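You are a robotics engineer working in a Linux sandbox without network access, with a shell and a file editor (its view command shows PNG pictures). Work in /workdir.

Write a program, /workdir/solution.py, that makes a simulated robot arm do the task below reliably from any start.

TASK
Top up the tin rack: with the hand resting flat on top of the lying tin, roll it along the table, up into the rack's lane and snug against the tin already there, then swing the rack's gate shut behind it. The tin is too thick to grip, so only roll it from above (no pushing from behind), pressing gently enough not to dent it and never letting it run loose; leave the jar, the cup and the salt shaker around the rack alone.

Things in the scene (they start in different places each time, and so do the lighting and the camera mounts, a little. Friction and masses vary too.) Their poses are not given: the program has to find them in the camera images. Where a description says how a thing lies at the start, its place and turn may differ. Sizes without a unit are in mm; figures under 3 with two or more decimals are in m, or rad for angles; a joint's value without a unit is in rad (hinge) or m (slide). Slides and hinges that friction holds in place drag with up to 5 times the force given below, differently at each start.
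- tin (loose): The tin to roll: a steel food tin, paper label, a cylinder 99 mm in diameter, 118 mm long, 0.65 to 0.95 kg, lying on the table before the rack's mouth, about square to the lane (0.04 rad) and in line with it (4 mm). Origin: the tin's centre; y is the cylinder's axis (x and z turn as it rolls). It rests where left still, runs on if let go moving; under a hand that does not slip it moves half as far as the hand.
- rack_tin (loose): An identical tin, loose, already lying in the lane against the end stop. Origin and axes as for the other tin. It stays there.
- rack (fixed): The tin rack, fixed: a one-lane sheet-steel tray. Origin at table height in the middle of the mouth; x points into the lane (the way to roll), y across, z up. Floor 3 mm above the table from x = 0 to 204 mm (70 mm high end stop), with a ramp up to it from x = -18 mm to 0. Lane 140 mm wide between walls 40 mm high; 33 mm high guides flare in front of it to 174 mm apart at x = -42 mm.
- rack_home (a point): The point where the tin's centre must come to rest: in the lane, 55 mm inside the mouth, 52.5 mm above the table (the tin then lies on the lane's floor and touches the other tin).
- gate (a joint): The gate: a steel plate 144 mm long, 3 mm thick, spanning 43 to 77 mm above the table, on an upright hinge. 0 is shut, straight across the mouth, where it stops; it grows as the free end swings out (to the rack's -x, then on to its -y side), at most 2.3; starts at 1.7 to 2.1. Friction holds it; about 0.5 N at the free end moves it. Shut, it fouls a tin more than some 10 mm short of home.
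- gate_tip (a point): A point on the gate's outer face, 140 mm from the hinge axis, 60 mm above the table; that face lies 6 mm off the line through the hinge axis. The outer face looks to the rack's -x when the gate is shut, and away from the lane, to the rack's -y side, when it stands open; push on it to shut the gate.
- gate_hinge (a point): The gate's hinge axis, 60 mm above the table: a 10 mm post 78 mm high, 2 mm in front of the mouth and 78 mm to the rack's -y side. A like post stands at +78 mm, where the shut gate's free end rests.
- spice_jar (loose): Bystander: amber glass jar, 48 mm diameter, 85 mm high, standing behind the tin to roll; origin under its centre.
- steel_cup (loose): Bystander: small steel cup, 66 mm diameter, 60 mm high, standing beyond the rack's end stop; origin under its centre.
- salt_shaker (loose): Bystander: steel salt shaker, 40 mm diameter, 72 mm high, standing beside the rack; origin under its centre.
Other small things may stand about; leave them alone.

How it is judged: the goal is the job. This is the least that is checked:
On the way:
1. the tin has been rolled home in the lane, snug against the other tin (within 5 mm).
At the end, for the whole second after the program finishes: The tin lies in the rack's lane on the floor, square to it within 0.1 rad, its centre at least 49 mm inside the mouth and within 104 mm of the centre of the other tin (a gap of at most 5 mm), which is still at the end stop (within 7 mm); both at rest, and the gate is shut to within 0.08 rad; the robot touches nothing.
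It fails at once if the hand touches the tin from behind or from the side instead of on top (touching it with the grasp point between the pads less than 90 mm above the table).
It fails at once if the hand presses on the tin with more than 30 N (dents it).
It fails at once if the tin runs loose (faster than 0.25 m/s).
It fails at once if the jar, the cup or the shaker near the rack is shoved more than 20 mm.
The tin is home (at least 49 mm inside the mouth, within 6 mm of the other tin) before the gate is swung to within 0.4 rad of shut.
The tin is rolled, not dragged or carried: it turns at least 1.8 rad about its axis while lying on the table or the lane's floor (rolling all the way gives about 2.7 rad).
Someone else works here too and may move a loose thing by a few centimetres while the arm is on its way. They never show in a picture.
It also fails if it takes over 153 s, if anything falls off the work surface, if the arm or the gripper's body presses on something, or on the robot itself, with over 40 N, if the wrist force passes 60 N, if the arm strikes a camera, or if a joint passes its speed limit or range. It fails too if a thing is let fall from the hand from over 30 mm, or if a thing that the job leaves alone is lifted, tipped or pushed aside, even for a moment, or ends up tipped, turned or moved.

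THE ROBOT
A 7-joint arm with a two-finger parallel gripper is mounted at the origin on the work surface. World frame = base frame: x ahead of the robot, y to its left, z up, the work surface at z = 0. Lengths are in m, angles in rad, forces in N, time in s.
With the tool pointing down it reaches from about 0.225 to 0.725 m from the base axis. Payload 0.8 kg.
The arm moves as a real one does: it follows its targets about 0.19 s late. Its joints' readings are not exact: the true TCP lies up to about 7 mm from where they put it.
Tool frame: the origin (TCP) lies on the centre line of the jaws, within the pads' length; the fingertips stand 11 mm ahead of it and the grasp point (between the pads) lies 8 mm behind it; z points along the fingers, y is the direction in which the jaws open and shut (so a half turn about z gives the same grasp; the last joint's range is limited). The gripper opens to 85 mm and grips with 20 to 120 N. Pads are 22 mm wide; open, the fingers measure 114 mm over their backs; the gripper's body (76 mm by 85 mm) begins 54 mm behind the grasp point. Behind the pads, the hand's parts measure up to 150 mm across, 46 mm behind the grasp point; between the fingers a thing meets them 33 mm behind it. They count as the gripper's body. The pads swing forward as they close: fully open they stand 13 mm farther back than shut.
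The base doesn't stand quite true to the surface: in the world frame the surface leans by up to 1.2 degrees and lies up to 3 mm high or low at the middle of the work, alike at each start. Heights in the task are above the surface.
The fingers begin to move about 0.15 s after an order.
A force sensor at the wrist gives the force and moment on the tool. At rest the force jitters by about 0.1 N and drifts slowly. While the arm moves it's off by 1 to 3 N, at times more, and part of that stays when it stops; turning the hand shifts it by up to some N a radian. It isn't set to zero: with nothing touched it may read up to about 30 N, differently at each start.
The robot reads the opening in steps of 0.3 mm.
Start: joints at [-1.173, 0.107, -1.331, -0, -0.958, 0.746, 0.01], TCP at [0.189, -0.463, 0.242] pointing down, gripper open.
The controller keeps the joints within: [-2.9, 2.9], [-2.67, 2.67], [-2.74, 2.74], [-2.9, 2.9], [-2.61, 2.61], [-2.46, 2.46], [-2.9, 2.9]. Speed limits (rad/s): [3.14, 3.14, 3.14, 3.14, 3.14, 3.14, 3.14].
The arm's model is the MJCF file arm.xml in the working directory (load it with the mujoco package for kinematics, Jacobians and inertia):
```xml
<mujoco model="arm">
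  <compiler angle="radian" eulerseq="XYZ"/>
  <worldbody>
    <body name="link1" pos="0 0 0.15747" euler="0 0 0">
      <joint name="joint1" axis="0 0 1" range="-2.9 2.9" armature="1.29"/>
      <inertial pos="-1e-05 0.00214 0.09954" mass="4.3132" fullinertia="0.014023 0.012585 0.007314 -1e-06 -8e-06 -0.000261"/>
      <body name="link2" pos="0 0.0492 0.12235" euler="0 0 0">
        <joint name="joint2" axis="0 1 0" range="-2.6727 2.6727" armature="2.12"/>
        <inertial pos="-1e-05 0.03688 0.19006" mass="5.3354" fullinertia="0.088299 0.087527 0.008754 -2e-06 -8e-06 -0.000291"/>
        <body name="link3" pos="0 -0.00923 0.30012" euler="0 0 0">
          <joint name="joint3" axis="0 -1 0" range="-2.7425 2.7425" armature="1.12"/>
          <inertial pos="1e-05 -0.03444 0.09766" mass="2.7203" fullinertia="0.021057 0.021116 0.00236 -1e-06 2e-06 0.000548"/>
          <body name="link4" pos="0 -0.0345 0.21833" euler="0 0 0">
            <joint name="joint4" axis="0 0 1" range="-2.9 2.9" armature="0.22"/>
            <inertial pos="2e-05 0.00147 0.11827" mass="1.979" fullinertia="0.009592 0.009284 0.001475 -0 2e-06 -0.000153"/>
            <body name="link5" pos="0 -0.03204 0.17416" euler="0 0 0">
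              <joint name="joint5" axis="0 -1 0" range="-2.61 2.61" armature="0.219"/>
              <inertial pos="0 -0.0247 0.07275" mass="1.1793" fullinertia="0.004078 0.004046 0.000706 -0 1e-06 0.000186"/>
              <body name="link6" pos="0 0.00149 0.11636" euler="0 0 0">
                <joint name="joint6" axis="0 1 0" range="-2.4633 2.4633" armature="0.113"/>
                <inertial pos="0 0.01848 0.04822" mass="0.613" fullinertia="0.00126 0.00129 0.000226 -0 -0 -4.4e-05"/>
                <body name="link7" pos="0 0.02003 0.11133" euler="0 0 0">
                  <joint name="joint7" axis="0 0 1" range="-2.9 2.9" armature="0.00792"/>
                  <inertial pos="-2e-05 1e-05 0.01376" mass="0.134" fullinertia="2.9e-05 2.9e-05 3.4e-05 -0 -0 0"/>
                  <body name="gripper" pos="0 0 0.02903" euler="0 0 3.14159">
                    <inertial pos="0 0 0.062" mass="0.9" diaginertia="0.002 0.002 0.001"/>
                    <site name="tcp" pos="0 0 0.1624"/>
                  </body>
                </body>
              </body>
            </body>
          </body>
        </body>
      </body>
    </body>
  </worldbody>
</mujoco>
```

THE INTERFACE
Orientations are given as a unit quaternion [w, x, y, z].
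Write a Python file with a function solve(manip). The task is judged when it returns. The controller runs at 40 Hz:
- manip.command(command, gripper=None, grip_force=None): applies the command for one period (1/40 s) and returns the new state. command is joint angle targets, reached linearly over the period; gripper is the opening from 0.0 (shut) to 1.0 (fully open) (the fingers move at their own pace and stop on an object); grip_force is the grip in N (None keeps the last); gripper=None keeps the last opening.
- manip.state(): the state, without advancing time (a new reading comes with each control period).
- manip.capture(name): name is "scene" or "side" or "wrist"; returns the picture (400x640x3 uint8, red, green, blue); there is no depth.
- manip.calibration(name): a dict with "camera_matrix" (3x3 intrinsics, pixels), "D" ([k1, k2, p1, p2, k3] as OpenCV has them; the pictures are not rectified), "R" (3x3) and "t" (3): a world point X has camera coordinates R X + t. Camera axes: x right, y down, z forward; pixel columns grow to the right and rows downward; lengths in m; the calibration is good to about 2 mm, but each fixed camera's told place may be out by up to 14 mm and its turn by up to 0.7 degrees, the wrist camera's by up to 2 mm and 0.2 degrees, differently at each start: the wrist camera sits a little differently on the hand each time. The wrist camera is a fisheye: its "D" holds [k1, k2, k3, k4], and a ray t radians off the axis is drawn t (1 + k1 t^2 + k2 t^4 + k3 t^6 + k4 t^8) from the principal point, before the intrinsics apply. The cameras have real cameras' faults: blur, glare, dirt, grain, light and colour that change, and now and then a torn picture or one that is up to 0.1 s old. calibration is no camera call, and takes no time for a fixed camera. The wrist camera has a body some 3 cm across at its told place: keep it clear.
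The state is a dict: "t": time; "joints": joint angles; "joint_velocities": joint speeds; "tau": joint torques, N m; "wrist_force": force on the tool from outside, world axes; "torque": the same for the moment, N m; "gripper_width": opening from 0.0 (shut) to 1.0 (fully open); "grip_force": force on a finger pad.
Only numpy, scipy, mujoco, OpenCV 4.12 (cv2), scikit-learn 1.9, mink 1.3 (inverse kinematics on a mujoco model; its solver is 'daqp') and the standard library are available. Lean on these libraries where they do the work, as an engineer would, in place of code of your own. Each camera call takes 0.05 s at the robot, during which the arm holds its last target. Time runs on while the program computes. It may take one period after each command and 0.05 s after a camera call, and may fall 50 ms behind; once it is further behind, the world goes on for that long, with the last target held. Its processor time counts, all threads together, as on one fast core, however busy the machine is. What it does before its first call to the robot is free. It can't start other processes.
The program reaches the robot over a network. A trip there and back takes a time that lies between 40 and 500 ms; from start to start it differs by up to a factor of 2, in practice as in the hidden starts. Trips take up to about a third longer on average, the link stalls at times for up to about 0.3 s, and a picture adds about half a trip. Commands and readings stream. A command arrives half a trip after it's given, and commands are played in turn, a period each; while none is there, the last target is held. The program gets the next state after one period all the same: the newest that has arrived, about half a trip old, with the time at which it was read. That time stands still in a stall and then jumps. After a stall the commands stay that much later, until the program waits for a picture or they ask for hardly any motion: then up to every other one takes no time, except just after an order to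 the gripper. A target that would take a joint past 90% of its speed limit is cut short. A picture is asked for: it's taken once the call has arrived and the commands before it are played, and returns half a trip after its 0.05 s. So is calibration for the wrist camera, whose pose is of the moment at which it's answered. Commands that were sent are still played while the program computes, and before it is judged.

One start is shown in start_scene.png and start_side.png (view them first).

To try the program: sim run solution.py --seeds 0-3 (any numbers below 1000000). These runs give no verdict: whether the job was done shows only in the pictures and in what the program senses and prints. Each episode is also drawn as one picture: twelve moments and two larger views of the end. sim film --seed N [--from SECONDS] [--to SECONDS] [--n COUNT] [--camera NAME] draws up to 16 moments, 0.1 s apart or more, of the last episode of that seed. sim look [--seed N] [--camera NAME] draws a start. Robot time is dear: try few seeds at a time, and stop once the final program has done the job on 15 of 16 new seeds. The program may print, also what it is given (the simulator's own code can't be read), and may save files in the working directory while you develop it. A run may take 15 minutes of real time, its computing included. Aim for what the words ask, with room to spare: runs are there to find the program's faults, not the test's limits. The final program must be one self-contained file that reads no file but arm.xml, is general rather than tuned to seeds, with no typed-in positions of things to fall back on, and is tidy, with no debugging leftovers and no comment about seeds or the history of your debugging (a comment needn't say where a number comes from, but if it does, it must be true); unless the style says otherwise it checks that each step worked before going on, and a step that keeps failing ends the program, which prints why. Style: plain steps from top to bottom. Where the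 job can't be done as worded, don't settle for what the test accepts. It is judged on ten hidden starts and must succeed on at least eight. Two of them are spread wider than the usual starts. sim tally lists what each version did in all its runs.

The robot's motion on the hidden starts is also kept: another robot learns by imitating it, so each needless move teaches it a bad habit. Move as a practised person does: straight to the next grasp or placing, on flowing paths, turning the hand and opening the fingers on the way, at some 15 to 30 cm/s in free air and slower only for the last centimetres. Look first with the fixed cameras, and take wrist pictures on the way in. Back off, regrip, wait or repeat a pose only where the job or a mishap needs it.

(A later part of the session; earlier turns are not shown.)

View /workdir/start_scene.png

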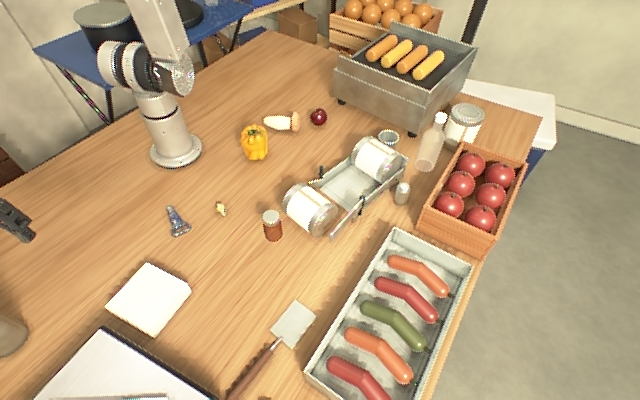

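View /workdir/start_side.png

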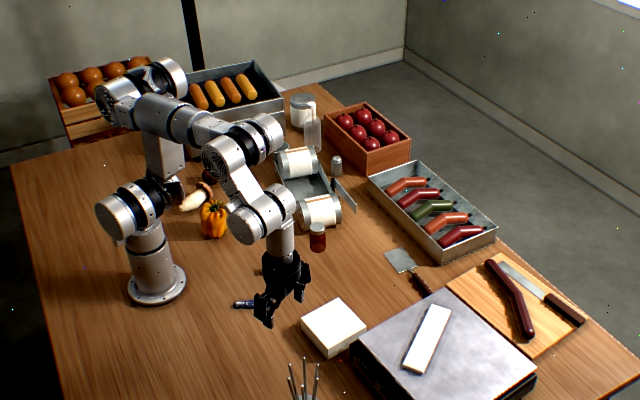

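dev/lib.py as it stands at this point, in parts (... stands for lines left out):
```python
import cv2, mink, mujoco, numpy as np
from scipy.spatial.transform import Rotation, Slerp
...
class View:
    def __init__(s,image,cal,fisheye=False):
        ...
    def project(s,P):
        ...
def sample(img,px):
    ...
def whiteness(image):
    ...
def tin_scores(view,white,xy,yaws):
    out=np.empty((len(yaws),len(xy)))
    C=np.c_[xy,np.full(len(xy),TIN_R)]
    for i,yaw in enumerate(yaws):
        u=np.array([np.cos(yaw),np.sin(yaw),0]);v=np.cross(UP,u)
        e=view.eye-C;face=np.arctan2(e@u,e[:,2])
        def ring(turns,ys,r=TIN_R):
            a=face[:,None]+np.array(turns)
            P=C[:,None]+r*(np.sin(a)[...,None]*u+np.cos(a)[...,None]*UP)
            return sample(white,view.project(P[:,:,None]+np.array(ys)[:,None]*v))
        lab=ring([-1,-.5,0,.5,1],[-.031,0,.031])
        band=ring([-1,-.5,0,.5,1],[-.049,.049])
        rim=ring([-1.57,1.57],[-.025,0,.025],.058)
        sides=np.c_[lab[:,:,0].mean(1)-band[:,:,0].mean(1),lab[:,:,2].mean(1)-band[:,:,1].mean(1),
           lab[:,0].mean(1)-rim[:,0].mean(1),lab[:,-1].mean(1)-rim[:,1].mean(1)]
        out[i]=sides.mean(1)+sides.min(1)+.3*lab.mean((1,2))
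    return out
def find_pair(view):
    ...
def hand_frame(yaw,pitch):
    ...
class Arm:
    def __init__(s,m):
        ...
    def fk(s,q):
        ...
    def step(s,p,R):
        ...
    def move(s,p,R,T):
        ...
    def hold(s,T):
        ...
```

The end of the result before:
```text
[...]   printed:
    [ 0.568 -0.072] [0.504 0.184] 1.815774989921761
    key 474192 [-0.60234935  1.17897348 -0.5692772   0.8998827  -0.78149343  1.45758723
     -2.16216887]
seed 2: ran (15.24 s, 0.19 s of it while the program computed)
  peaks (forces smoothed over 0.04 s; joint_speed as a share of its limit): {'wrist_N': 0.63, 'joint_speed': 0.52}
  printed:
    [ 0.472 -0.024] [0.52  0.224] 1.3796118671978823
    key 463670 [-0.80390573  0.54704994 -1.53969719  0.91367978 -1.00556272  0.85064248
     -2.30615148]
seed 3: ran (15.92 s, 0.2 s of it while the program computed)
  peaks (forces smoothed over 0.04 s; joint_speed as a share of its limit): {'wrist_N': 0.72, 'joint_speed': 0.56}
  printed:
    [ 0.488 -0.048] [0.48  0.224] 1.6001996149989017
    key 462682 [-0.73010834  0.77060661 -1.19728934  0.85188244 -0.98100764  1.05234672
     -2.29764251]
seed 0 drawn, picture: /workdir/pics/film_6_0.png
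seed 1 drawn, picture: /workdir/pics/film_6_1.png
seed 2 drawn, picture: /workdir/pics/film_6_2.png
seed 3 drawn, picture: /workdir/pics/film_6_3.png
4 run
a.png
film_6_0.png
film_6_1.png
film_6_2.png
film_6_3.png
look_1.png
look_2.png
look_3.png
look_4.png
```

```bash
cd /workdir; cat > dev/a3.py <<'E'
import sys,glob,pickle,time;sys.path.insert(0,'dev')
from lib import *
rows=[]
for k in (462375,474192,463670,462682):
    d=pickle.load(open(f'data/start_{k}.pkl','rb'))
    rows.append(np.hstack([v[0] for v in d['views']]))
cv2.imwrite('pics/a.png',np.vstack(rows)[:,:,::-1])
E
python dev/a3.py
```

View /workdir/pics/a.png

View /workdir/pics/film_6_1.png

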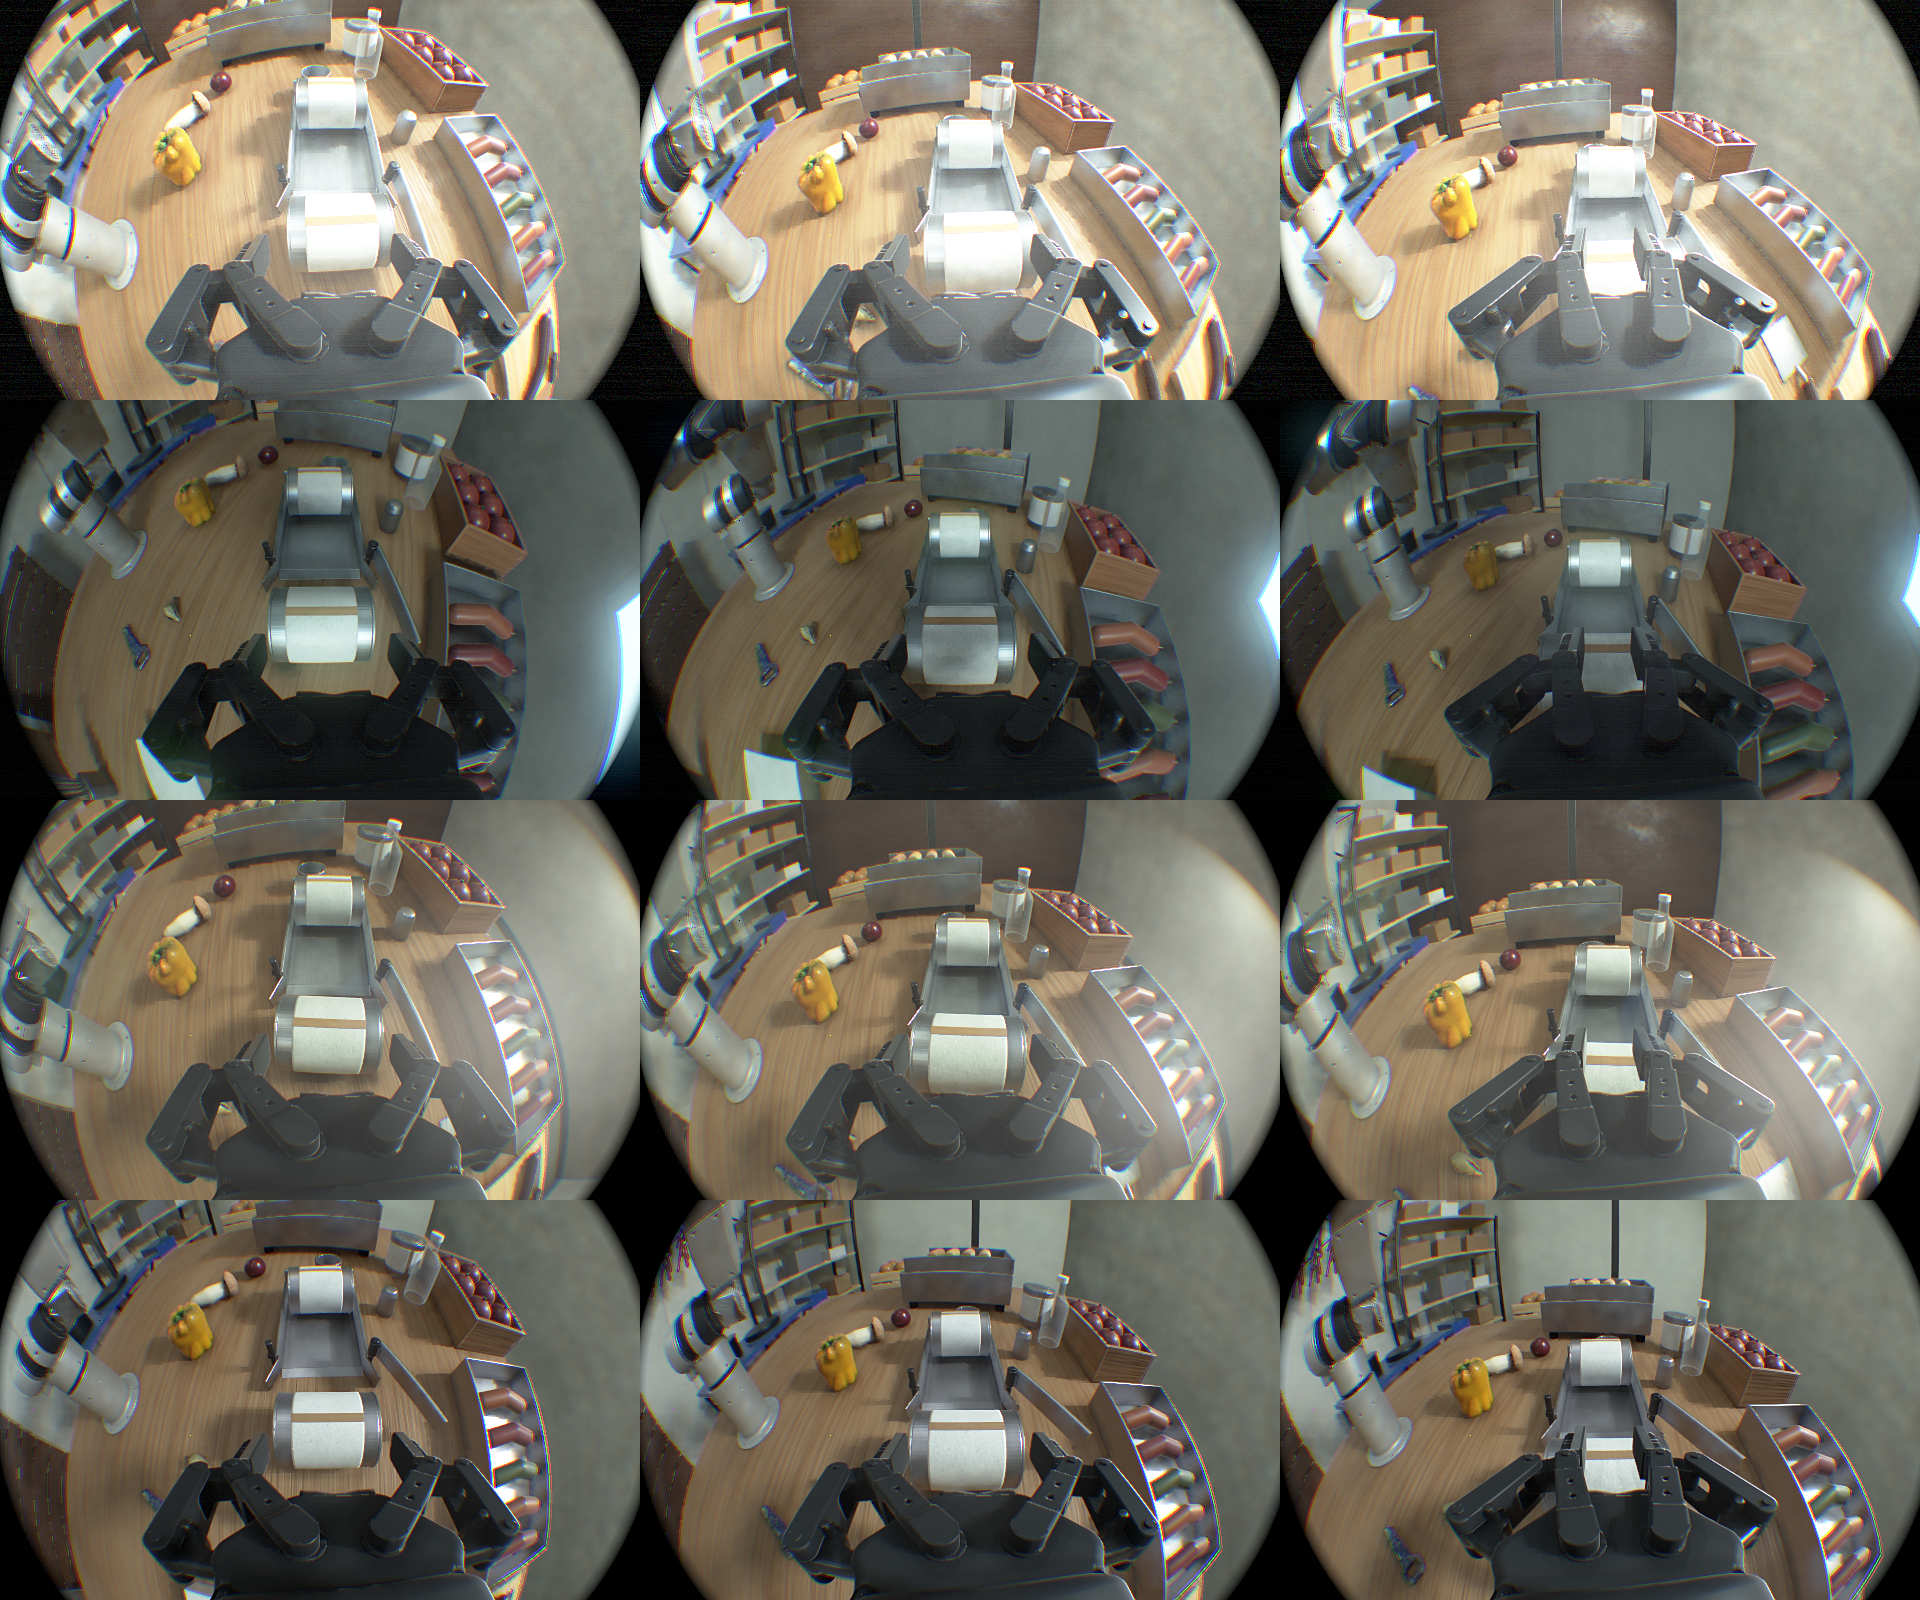

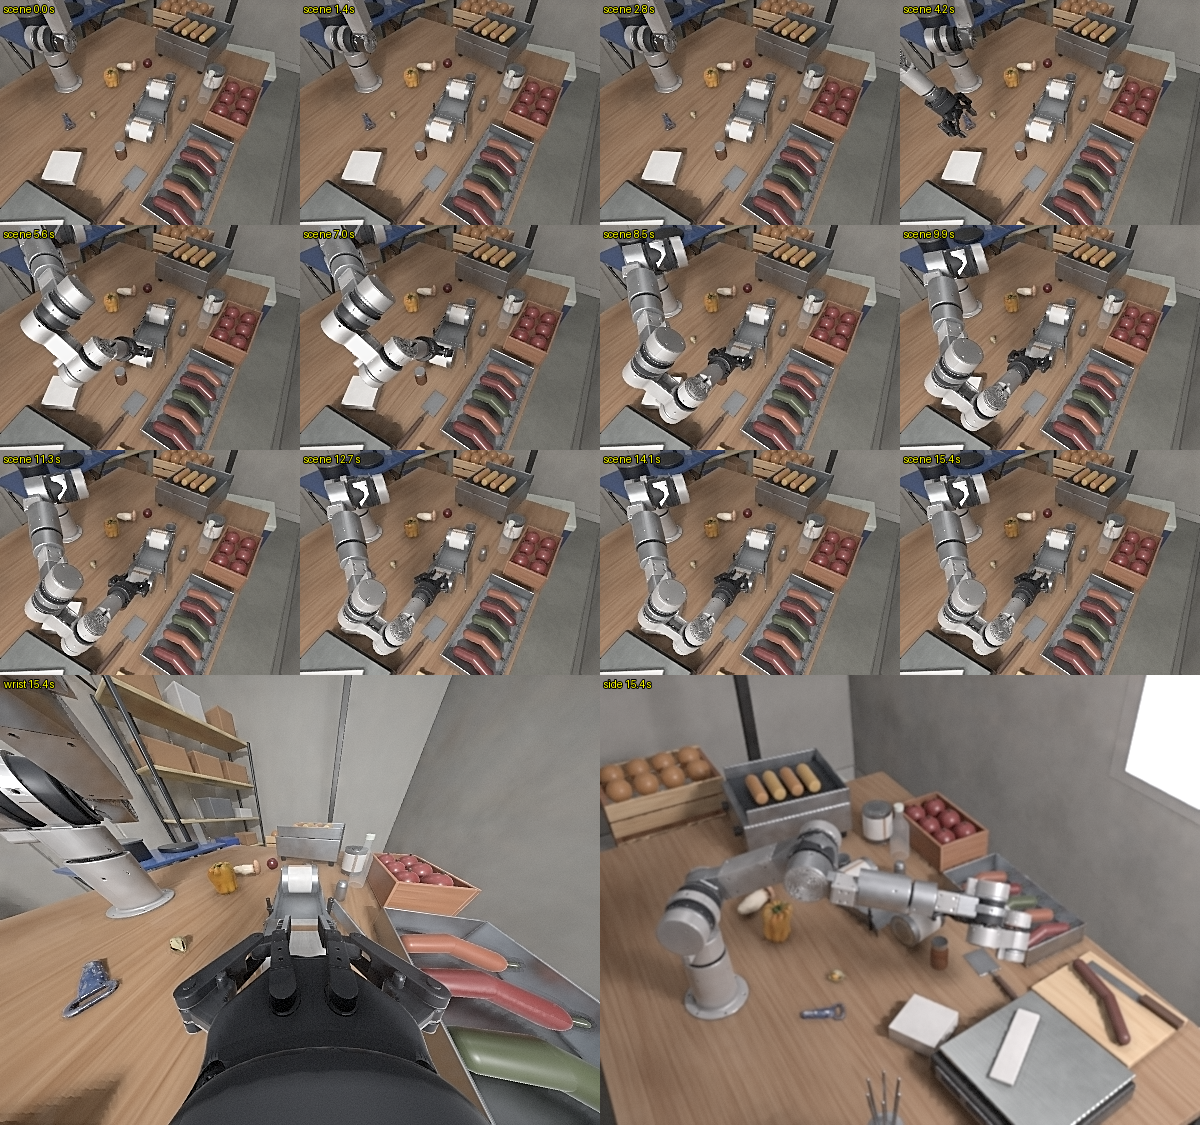

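```bash
cd /workdir; cat > dev/a3.py <<'E'
import sys,glob,pickle,time;sys.path.insert(0,'dev')
from lib import *
ims=[]
for k in (462375,474192,463670,462682):
    d=pickle.load(open(f'data/start_{k}.pkl','rb'))
    ims.append(cv2.resize(d['views'][0][0][50:290,230:470],None,fx=3.5,fy=3.5,interpolation=cv2.INTER_CUBIC))
cv2.imwrite('pics/a.png',np.vstack([np.hstack(ims[:2]),np.hstack(ims[2:])])[:,:,::-1])
np.set_printoptions(precision=4,suppress=True,linewidth=200)
class M:
    def state(s):return d['s0']
a=Arm(M())
for c,s in [(d['cal_wrist'],d['s0'])]+[(v[1],v[2]) for v in d['views']]:
    p,R=a.fk(s['joints']);print(R.T@(-c['R'].T@c['t']-p),Rotation.from_matrix(R.T@c['R'].T).as_rotvec(),s['wrist_force'],s['gripper_width'],s['joints'])
L=d['log']
for i in list(range(0,len(L),8))+[121,173,225]:
    q,s=L[i];print(i,s['t'],(s['joints']-q),a.fk(s['joints'])[0]-a.fk(q)[0],s['wrist_force'])
E
python dev/a3.py
```

View /workdir/pics/a.png

```text
[ 0.0684 -0.006  -0.1324] [-0.2144 -0.2133  1.5606] [ 3.9427 -0.1319  0.1966] 1.0002927400468384 [-1.1731  0.1065 -1.3425  0.0013 -0.9609  0.746   0.0101]
[ 0.0684 -0.006  -0.1324] [-0.2144 -0.2133  1.5606] [ 3.8762 -0.3351  0.2526] 1.0002927400468384 [-0.5913  0.4169 -1.2868  0.5502 -0.9657  0.8625 -2.1557]
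[ 0.0684 -0.006  -0.1324] [-0.2144 -0.2133  1.5606] [ 3.8599 -0.3006  0.1974] 1.0002927400468384 [-0.7251  0.6868 -1.1702  0.7504 -0.9697  1.0263 -2.267 ]
[ 0.0684 -0.006  -0.1324] [-0.2144 -0.2133  1.5606] [ 3.7436 -0.1435  0.0461] 0.4001170960187354 [-0.7301  0.7706 -1.1973  0.8519 -0.981   1.0523 -2.2976]
0 2.1583 [ 0.     -0.0003  0.      0.     -0.      0.      0.    ] [ 0.     -0.      0.0002] [ 3.9301 -0.0816  0.2146]
8 2.3417 [-0.0042  0.0063  0.0076  0.0002  0.0009  0.0052  0.0092] [-0.0014 -0.0018  0.0005] [ 3.8949 -0.2506  0.1356]
16 2.55 [-0.0249  0.0389  0.0446 -0.      0.0054  0.0305  0.0555] [-0.0087 -0.0107  0.0021] [ 4.0682 -0.1638  0.3092]
24 2.7167 [-0.0666  0.1068  0.1204 -0.0058  0.014   0.0822  0.1584] [-0.0244 -0.03    0.0056] [ 3.9551 -0.0323  0.2596]
32 2.9333 [-0.1225  0.2028  0.222  -0.0304  0.025   0.1534  0.3272] [-0.0496 -0.0591  0.0095] [ 4.0121 -0.2122  0.0712]
40 3.1417 [-0.1648  0.2872  0.3158 -0.0918  0.0338  0.2125  0.5508] [-0.0781 -0.0952  0.0167] [ 3.5339 -0.4662  0.1851]
48 3.35 [-0.1689  0.3038  0.3482 -0.1986  0.0357  0.2245  0.8052] [-0.1056 -0.1288  0.0234] [ 3.9199 -0.1523 -0.285 ]
56 3.5333 [-0.1603  0.2305  0.3136 -0.3231  0.032   0.1782  1.0708] [-0.1327 -0.1624  0.0296] [3.5311 0.0572 0.1111]
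64 3.7583 [-0.1499  0.0171  0.1564 -0.3963  0.0149  0.048   1.1928] [-0.1436 -0.1762  0.0331] [ 3.9328 -0.2103  0.4343]
72 3.9583 [-0.1821 -0.2368 -0.0519 -0.3879 -0.0058 -0.1025  1.1756] [-0.1457 -0.1786  0.0338] [ 3.913  -0.6138  0.7427]
80 4.1583 [-0.2374 -0.4456 -0.2561 -0.3046 -0.0237 -0.2313  1.0115] [-0.1363 -0.1666  0.0312] [ 4.8469  0.0681 -0.035 ]
88 4.35 [-0.2763 -0.5425 -0.3903 -0.1972 -0.0335 -0.3031  0.7776] [-0.1178 -0.145   0.0272] [ 4.0893 -1.6901  0.1492]
96 4.5583 [-0.2583 -0.4961 -0.4123 -0.0998 -0.0348 -0.2941  0.5094] [-0.0898 -0.1084  0.019 ] [ 3.7151  0.2996 -0.0148]
104 4.7417 [-0.1997 -0.376  -0.3409 -0.0474 -0.0276 -0.2354  0.3136] [-0.0621 -0.0752  0.0127] [ 4.0243  0.0301 -0.396 ]
112 4.9333 [-0.1213 -0.2265 -0.2202 -0.0199 -0.0174 -0.1504  0.1629] [-0.0356 -0.0431  0.0064] [ 4.148   0.0437 -0.5311]
120 5.1417 [-0.0529 -0.0998 -0.1042 -0.0085 -0.0082 -0.0717  0.0648] [-0.0157 -0.0184  0.0011] [ 4.2765 -0.1342  0.2526]
128 7.575 [ 0.0097 -0.0143 -0.0058 -0.0127  0.0004 -0.0087  0.0085] [-0.      0.0006  0.0012] [ 3.99   -0.1655  0.1216]
136 7.7833 [ 0.0498 -0.0807 -0.0333 -0.0678  0.0021 -0.0489  0.0435] [-0.0001  0.0032  0.0064] [ 4.1998 -0.2797  0.1044]
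144 7.9667 [ 0.0984 -0.1797 -0.0759 -0.1403  0.0036 -0.1089  0.084 ] [-0.0002  0.0068  0.0136] [ 4.1852 -0.1863  0.1877]
152 8.1833 [ 0.1269 -0.2498 -0.1069 -0.1852  0.004  -0.1508  0.1042] [0.0001 0.0102 0.0191] [ 4.0565 -0.3835  0.2837]
160 8.3417 [ 0.1181 -0.244  -0.1048 -0.1762  0.0041 -0.1471  0.0954] [0.0005 0.0097 0.0185] [ 3.8848 -0.3881  0.6128]
168 8.6 [ 0.0628 -0.145  -0.0646 -0.1016  0.0041 -0.0895  0.0501] [0.0006 0.0048 0.0092] [4.1235 0.0146 0.5662]
176 11.0333 [ 0.0002 -0.0013  0.0005 -0.0017  0.0002 -0.0004  0.0005] [ 0.     -0.0005  0.0002] [ 3.7556 -0.1058  0.243 ]
184 11.2333 [ 0.0018 -0.0158  0.0054 -0.0205  0.0023 -0.0052  0.0057] [ 0.0002 -0.0059  0.002 ] [ 3.7949 -0.3875  0.1534]
192 11.4333 [ 0.0041 -0.0446  0.0149 -0.0561  0.0063 -0.0142  0.0162] [ 0.0005 -0.0164  0.0055] [ 3.8874 -0.1379  0.1497]
200 11.6083 [ 0.005  -0.0722  0.0236 -0.0884  0.0099 -0.0226  0.0264] [ 0.0008 -0.0261  0.0087] [ 3.887  -0.0496  0.1911]
208 11.8083 [ 0.0046 -0.0799  0.0272 -0.0959  0.0106 -0.0245  0.0291] [ 0.0013 -0.0287  0.0101] [ 3.4681 -0.1447 -0.1722]
216 12.0 [ 0.0028 -0.0641  0.0227 -0.0758  0.0085 -0.0195  0.0234] [ 0.0014 -0.0231  0.0082] [ 4.2095 -0.0668  0.086 ]
121 7.3917 [ 0. -0. -0. -0.  0. -0.  0.] [0. 0. 0.] [ 4.0933 -0.1949  0.2685]
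173 10.95 [ 0.     -0.0001  0.0001 -0.0001  0.     -0.      0.    ] [ 0. -0.  0.] [ 3.7297 -0.0301  0.0454]
Traceback (most recent call last):
  File "/workdir/dev/a3.py", line 16, in <module>
    q,s=L[i];print(i,s['t'],(s['joints']-q),a.fk(s['joints'])[0]-a.fk(q)[0],s['wrist_force'])
        ~^^^
IndexError: list index out of range
```

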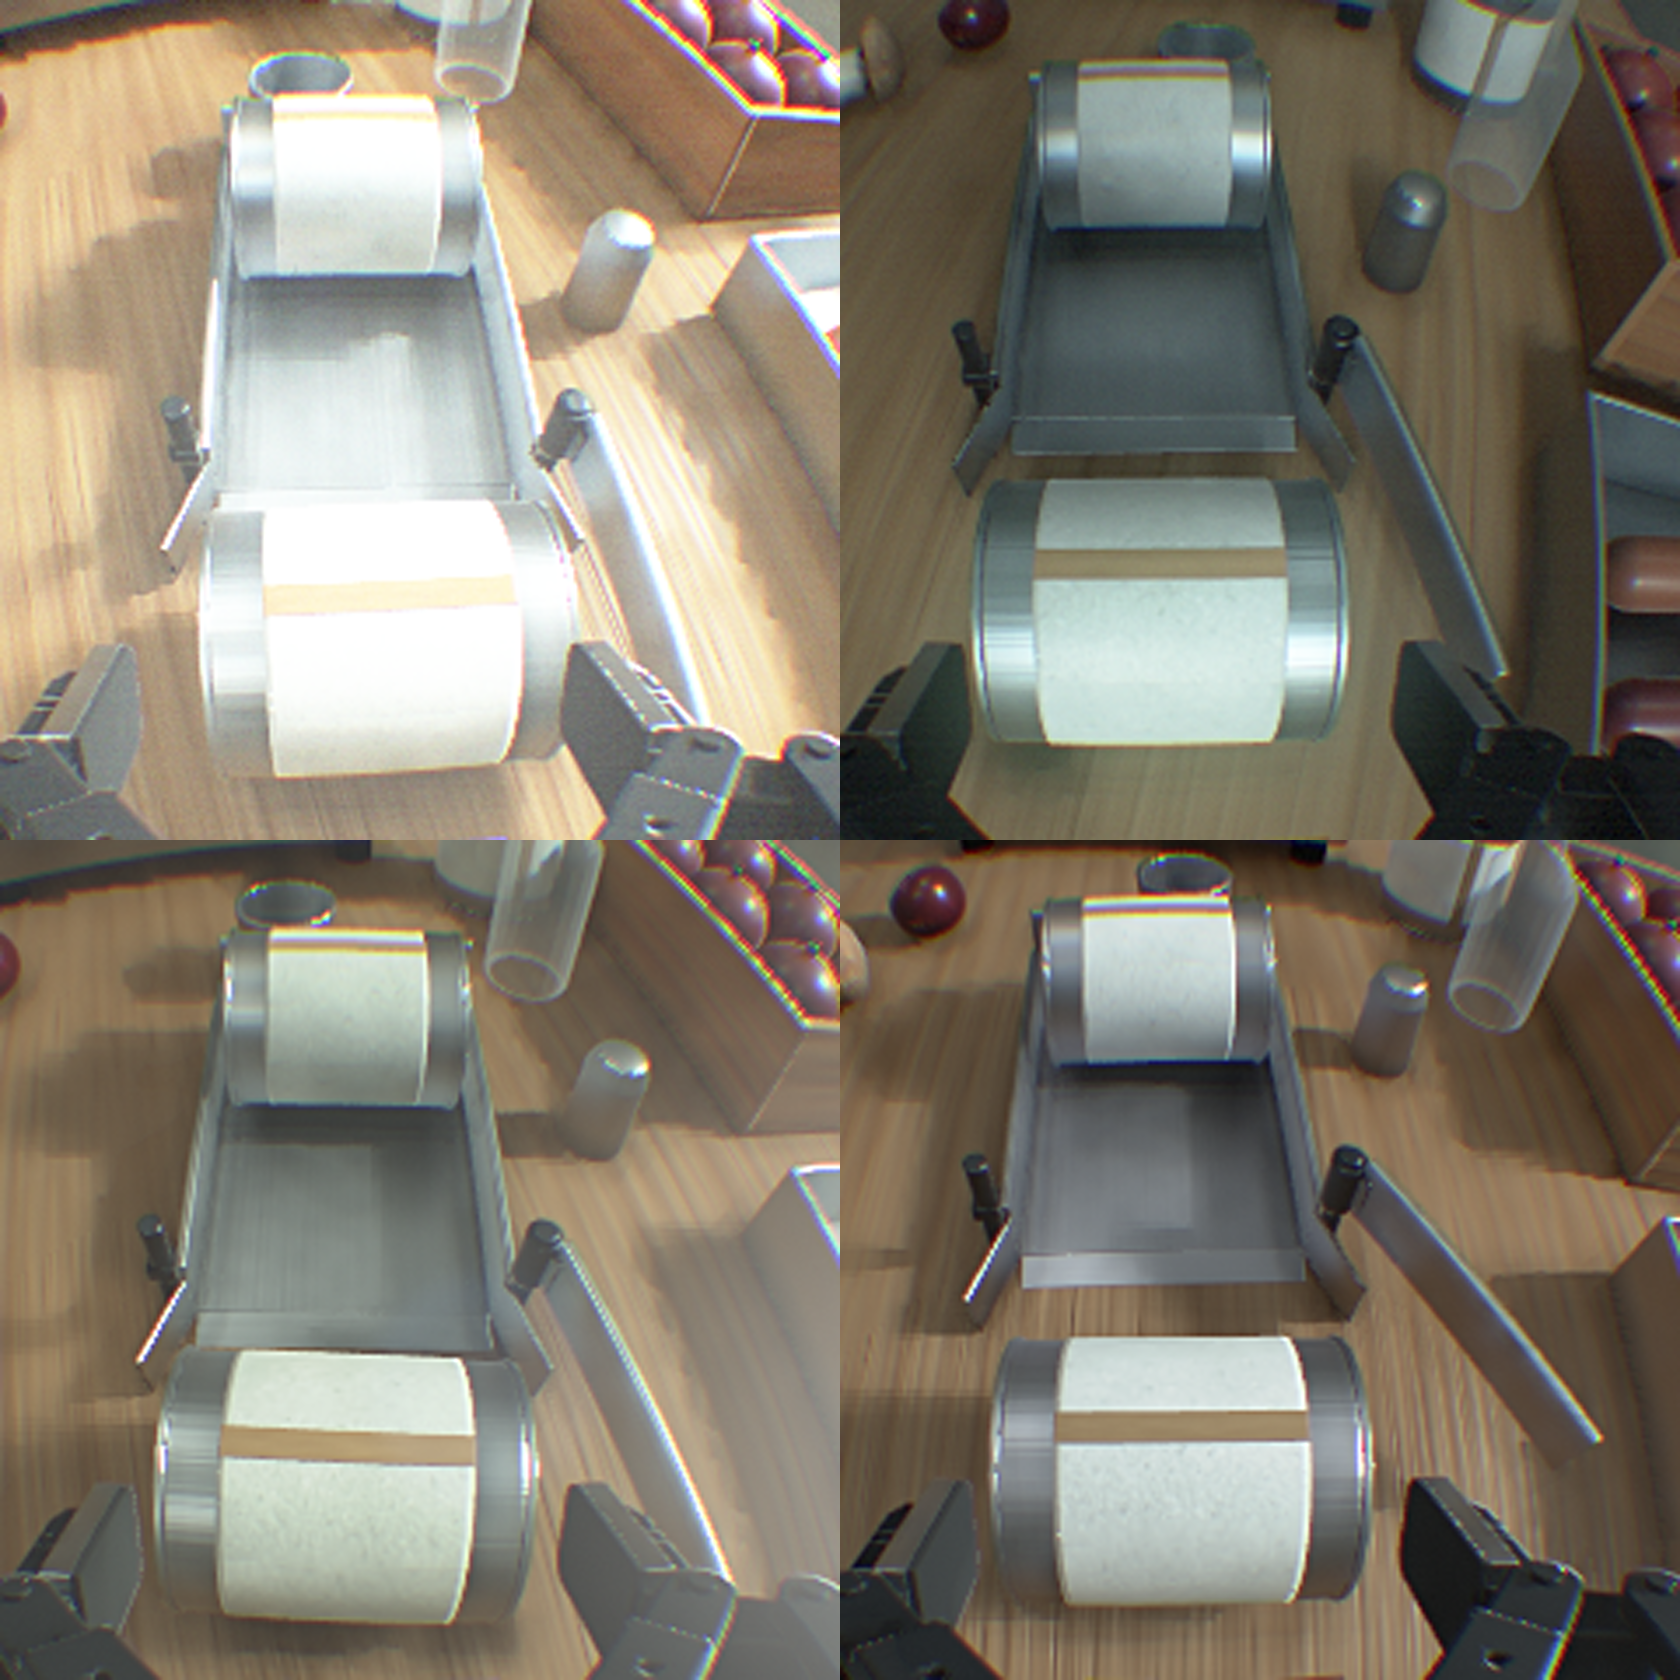

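```bash
cd /workdir; cat > dev/fit.py <<'E'
from scipy.optimize import least_squares
LABEL_HALF=.0365
FLOOR=.003
HINGE=np.array([-.002,-.078,0])
# params
RX,RY,RZ,RYAW,LEANX,LEANY,TX,TY,TYAW,OX,OY,OYAW,GATE=range(13)
def rotz(a):
    c,s=np.cos(a),np.sin(a);return np.array([[c,-s,0],[s,c,0],[0,0,1]])
def tin_height(x): return TIN_R+np.interp(x,[-.022,-.004],[0,FLOOR])
def bodies(s):
    R=Rotation.from_rotvec([s[LEANX],s[LEANY],0]).as_matrix()@rotz(s[RYAW]);p=s[:3]
    loc={'rack':(np.zeros(3),0),'tin':([s[TX],s[TY],tin_height(s[TX])],s[TYAW]),'other':([s[OX],s[OY],TIN_R+FLOOR],s[OYAW]),'gate':(HINGE,s[GATE])}
    return {k:(p+R@o,R@rotz(a)) for k,(o,a) in loc.items()}
def line(a,b,n):
    a,b=np.array(a,float),np.array(b,float);f=(np.arange(n)[:,None]+.5)/n
    return np.c_[a+f*(b-a),np.tile((b-a)/np.linalg.norm(b-a),(n,1))]
def tin_edges(eye):
    face=np.arctan2(eye[0],eye[2]);half=np.arccos(TIN_R/np.hypot(eye[0],eye[2]));E=[]
    for a in (face-half,face+half):
        x,z=TIN_R*np.sin(a),TIN_R*np.cos(a);E.append(line([x,-.052,z],[x,.052,z],20))
    a=face+half*np.linspace(-.85,.85,16)
    for y in (-TIN_HALF,-LABEL_HALF,LABEL_HALF,TIN_HALF):
        E.append(np.c_[TIN_R*np.sin(a),y+0*a,TIN_R*np.cos(a),np.cos(a),0*a,-np.sin(a)])
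    return np.vstack(E)
def rack_edges(eye):
    E=[line([-.018,-.06,0],[-.018,.06,0],14)]
    for s in (-1,1):
        E.append(line([.01,s*.072,.04],[.2,s*.072,.04],20))
        E.append(line([-.005,s*.073,.033],[-.042,s*.088,.033],6))
        E.append(line([-.042,s*.088,.003],[-.042,s*.088,.033],4))
        post=np.array([-.002,s*.078,0]);d=(post-eye)*[1,1,0];d/=np.linalg.norm(d);side=np.cross(UP,d)*.005
        for k in (-1,1):E.append(line(post+k*side+.05*UP,post+k*side+.078*UP,5))
        top=post+.005*d+.078*UP;E.append(line(top-.4*side,top+.4*side,3))
    return np.vstack(E)
def gate_edges(eye):
    return np.vstack([line([-.0045,.02,.077],[-.0045,.14,.077],14),line([-.0045,.02,.043],[-.0045,.14,.043],14),line([-.0045,.144,.045],[-.0045,.144,.075],4)])
EDGES={'rack':rack_edges,'tin':tin_edges,'other':tin_edges,'gate':gate_edges}
def hidden(P,eye,frame):
    p,R=frame;a=(P-p)@R;e=(eye-p)@R
    f=np.linspace(.01,.6,40)[:,None,None];Q=a+f*(e-a)
    return ((np.hypot(Q[...,0],Q[...,2])<TIN_R)&(abs(Q[...,1])<TIN_HALF)).any(0)
def visible_edges(view,s,names):
    B=bodies(s);out={}
    for k in names:
        p,R=B[k];E=EDGES[k]((view.eye-p)@R);P=E[:,:3]@R.T+p
        keep=~view.behind_hand(P)
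        for t in {'tin','other'}-{k}:keep&=~hidden(P,view.eye,B[t])
        out[k]=E[keep]
    return out
def place(s,edges,ahead=0.):
    B=bodies(s);return np.vstack([(E[:,:3]+ahead*E[:,3:])@B[k][1].T+B[k][0] for k,E in edges.items()])
def profiles(view,s,edges,reach):
    px=view.project(place(s,edges));t=view.project(place(s,edges,.001))-px
    t/=np.linalg.norm(t,axis=1,keepdims=True);n=t[:,::-1]*[1,-1]
    off=np.arange(-reach-.5,reach+.6,.5)
    g=px[:,None,None]+off[:,None,None]*n[:,None,None]+np.array([-1.5,0,1.5])[:,None]*t[:,None,None]
    prof=sample(view.tone,g).mean(2)
    return px,n,off[1:-1],np.linalg.norm(prof[:,2:]-prof[:,:-2],axis=2)
def fit(view,s0,sigma,names,reaches=(6,4,3,2,2),start=None):
    s=(s0 if start is None else start).copy();free=sigma>0
    for reach in reaches:
        edges=visible_edges(view,s,names)
        px,n,off,G=profiles(view,s,edges,reach)
        G=G*np.exp(-.5*(off/reach)**2)
        w=np.maximum(G-.75*G.max(1,keepdims=True),0)*(abs(off-off[G.argmax(1)][:,None])<1.2)+1e-9
        shift=(w*off).sum(1)/w.sum(1);weight=np.minimum(G.max(1)/.06,1)
        goal=px+shift[:,None]*n
        def res(x):
            t=s.copy();t[free]=x
            r=weight*((view.project(place(t,edges))-goal)*n).sum(1)
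            c=reach/3
            return np.r_[np.sign(r)*c*np.sqrt(np.log1p((r/c)**2)),(x-s0[free])/sigma[free]]
        s[free]=least_squares(res,s[free],x_scale=sigma[free],max_nfev=5).x
    return s
def support(view,s,name):
    edges=visible_edges(view,s,[name])
    if len(edges[name])<8:return 0.
    _,_,off,G=profiles(view,s,edges,4)
    near=G[:,abs(off)<=1].max(1)
    return np.mean((near>.03)&(near>.6*G.max(1)))
def contrast(view,s,name):
    edges=visible_edges(view,s,[name])
    if len(edges[name])<8:return 0.
    return np.sqrt(profiles(view,s,edges,.5)[3].max(1)).mean()
def behind_hand(self,P):
    if getattr(self,'hand',None) is None:return np.zeros(len(P),bool)
    p,R,gap=self.hand;a=(P-p)@R;e=(self.eye-p)@R
    hit=np.zeros(len(P),bool)
    for x in (-.012,0,.012,.022):
        Q=e+(a-e)*((x-e[0])/(a[:,0]-e[0]))[:,None];y,z=abs(Q[:,1]),Q[:,2]
        front=.014-.013*(gap/.085)**2
        hit|=(a[:,0]<x)&((z<-.04)&(y<.08)|(y>gap/2-.003)&(z<front)&(y<gap/2+.016+np.maximum(front-.02-z,0)))
    return hit
View.behind_hand=behind_hand
def tone(image):
    f=cv2.GaussianBlur(image.astype(np.float32),(0,0),.6)
    return np.sqrt(f/np.percentile(f,90))
def scene_from_tins(a,b):
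    yaw=np.arctan2(*(b-a)[::-1]);s=np.zeros(13);u=(b-a)/np.linalg.norm(b-a)
    s[:2]=b-.1545*u;s[RYAW]=yaw;s[OX]=.1545;s[TX]=.1545-np.linalg.norm(b-a);s[GATE]=1.9
    return s
def find_near(view,white,xy,yaw,span):
    g=xy+np.mgrid[-span:span:.003,-span:span:.003].reshape(2,-1).T
    return g[tin_scores(view,white,g,[yaw])[0].argmax()]
def scan(view,s,i,values,name):
    def at(v):
        t=s.copy();t[i]=v;return t
    return max((at(v) for v in values),key=lambda t:contrast(view,t,name))
def draw(view,s,box,z=3.5):
    x0,y0,x1,y1=box
    im=cv2.resize(view.image[y0:y1,x0:x1,::-1],None,fx=z,fy=z,interpolation=cv2.INTER_CUBIC)
    for p in view.project(place(s,visible_edges(view,s,EDGES))):
        cv2.circle(im,tuple(np.round((p-[x0,y0]+.5)*z-.5).astype(int)),1,(0,0,255),-1)
    return im
E
sed -i 's/\[-.031,0,.031\]/[-.029,0,.029]/; s/\[-.049,.049\]/[-.046,.046]/' dev/lib.py
cat > dev/a4.py <<'E'
import sys,glob,pickle,time
exec(open('dev/lib.py').read());exec(open('dev/fit.py').read())
np.set_printoptions(precision=4,suppress=True,linewidth=200)
ims=[]
SIG=np.array([.03,.03,.005,.1,.012,.012,.03,.02,.05,.003,.005,.02,0])
for k in (462375,474192,463670,462682):
    d=pickle.load(open(f'data/start_{k}.pkl','rb'))
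    class M:
        def state(s):return d['s0']
    arm=Arm(M())
    v=View(d['scene'],d['cal_scene']);v.tone=tone(v.image)
    _,a,b,_=find_pair(v)[0]
    s=scene_from_tins(a,b);sg=SIG.copy();sg[[RZ,LEANX,LEANY]]=0
    s1=fit(v,s,sg,['tin','other','rack'],(4,3,2));r=fit(v,scene_from_tins(b,a),sg,['tin','other','rack'],(4,3,2))
    print(k,s1,[round(support(v,t,'rack'),2) for t in (s1,r)],[round(contrast(v,t,'rack'),2) for t in (s1,r)])
    for j,(im,c,st,_) in enumerate(d['views'][:2]):
        t0=time.time()
        w=View(im,c,True);w.tone=tone(im);w.hand=(*arm.fk(st['joints']),.085*st['gripper_width']);wh=whiteness(im)
        aa=find_near(w,wh,a,s[RYAW],.05);bb=find_near(w,wh,b,s[RYAW],.05)
        s2=fit(w,scene_from_tins(aa,bb),SIG,['tin','other','rack'])
        s2=scan(w,s2,GATE,np.arange(1.55,2.3,.01),'gate')
        print('      ',s2,bodies(s2)['tin'][0],[round(support(w,s2,n),2) for n in EDGES],round(time.time()-t0,2))
        if j==0:ims.append(draw(w,s2,(230,50,470,290)))
cv2.imwrite('pics/a.png',np.vstack([np.hstack(ims[:2]),np.hstack(ims[2:])]))
E
python dev/a4.py
```

View /workdir/pics/a.png

```text
462375 [ 0.4719  0.0183  0.      1.3032  0.      0.     -0.0872  0.0018  0.0051  0.1562 -0.0005  0.0072  1.9   ] [np.float64(0.84), np.float64(0.83)] [np.float32(0.46), np.float32(0.35)]
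       [ 0.4885  0.0102  0.0026  1.3086 -0.0142 -0.0039 -0.0838  0.0005 -0.0407  0.1526  0.0041  0.0033  1.74  ] [ 0.4661 -0.0698  0.0532] [np.float64(0.85), np.float64(0.52), np.float64(0.94), np.float64(1.0)] 0.25
       [ 0.4872  0.0092  0.002   1.3179 -0.0192 -0.0042 -0.0868  0.0045  0.0174  0.153   0.002  -0.0002  2.16  ] [ 0.4609 -0.0727  0.0529] [np.float64(0.97), np.float64(0.67), np.float64(0.86), np.float64(0.7)] 0.22
474192 [ 0.5395  0.0353  0.      1.8222  0.      0.     -0.1111  0.0029 -0.0069  0.1527 -0.0012  0.0008  1.9   ] [np.float64(0.88), np.float64(0.48)] [np.float32(0.36), np.float32(0.22)]
       [ 0.5335  0.0423  0.0012  1.813  -0.0115 -0.0179 -0.1131 -0.0025 -0.0036  0.1542 -0.0003 -0.0016  1.81  ] [ 0.5621 -0.0663  0.0525] [np.float64(0.91), np.float64(0.84), np.float64(0.98), np.float64(1.0)] 0.23
       [ 0.5325  0.0404  0.0007  1.8108 -0.0179 -0.0101 -0.114  -0.0014 -0.0078  0.1552 -0.0003  0.0057  1.79  ] [ 0.5605 -0.0691  0.0525] [np.float64(0.88), np.float64(0.68), np.float64(0.99), np.float64(1.0)] 0.25
463670 [ 0.4864  0.072   0.      1.3495  0.      0.     -0.0966 -0.0019 -0.0262  0.1526 -0.0042  0.0039  1.9   ] [np.float64(0.87), np.float64(0.57)] [np.float32(0.46), np.float32(0.3)]
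       [ 0.4967  0.0617  0.0006  1.3446 -0.0184 -0.0011 -0.0964 -0.0002 -0.0165  0.1552  0.0029  0.006   1.94  ] [ 0.4753 -0.0313  0.0518] [np.float64(0.91), np.float64(0.93), np.float64(0.94), np.float64(1.0)] 0.22
       [ 0.4955  0.0606  0.0012  1.3458 -0.0187  0.0018 -0.0969  0.0018 -0.0169  0.1548  0.0023  0.0028  2.07  ] [ 0.4722 -0.0325  0.0525] [np.float64(0.9), np.float64(0.79), np.float64(0.94), np.float64(0.25)] 0.2
462682 [ 0.4808  0.071   0.      1.6188  0.      0.     -0.1222 -0.0021 -0.0253  0.1503 -0.0064  0.0046  1.9   ] [np.float64(0.87), np.float64(0.56)] [np.float32(0.41), np.float32(0.24)]
       [ 0.4829  0.0759  0.0018  1.6138 -0.0122 -0.0065 -0.1253 -0.0023 -0.0093  0.153   0.0006  0.0115  2.1   ] [ 0.4903 -0.0487  0.0529] [np.float64(0.93), np.float64(0.84), np.float64(0.96), np.float64(0.9)] 0.21
       [ 0.4816  0.0737  0.0018  1.6197 -0.0073 -0.0018 -0.1241 -0.0014 -0.0132  0.1524 -0.001   0.0007  2.1   ] [ 0.4889 -0.0498  0.0523] [np.float64(0.96), np.float64(0.83), np.float64(0.99), np.float64(1.0)] 0.19
```

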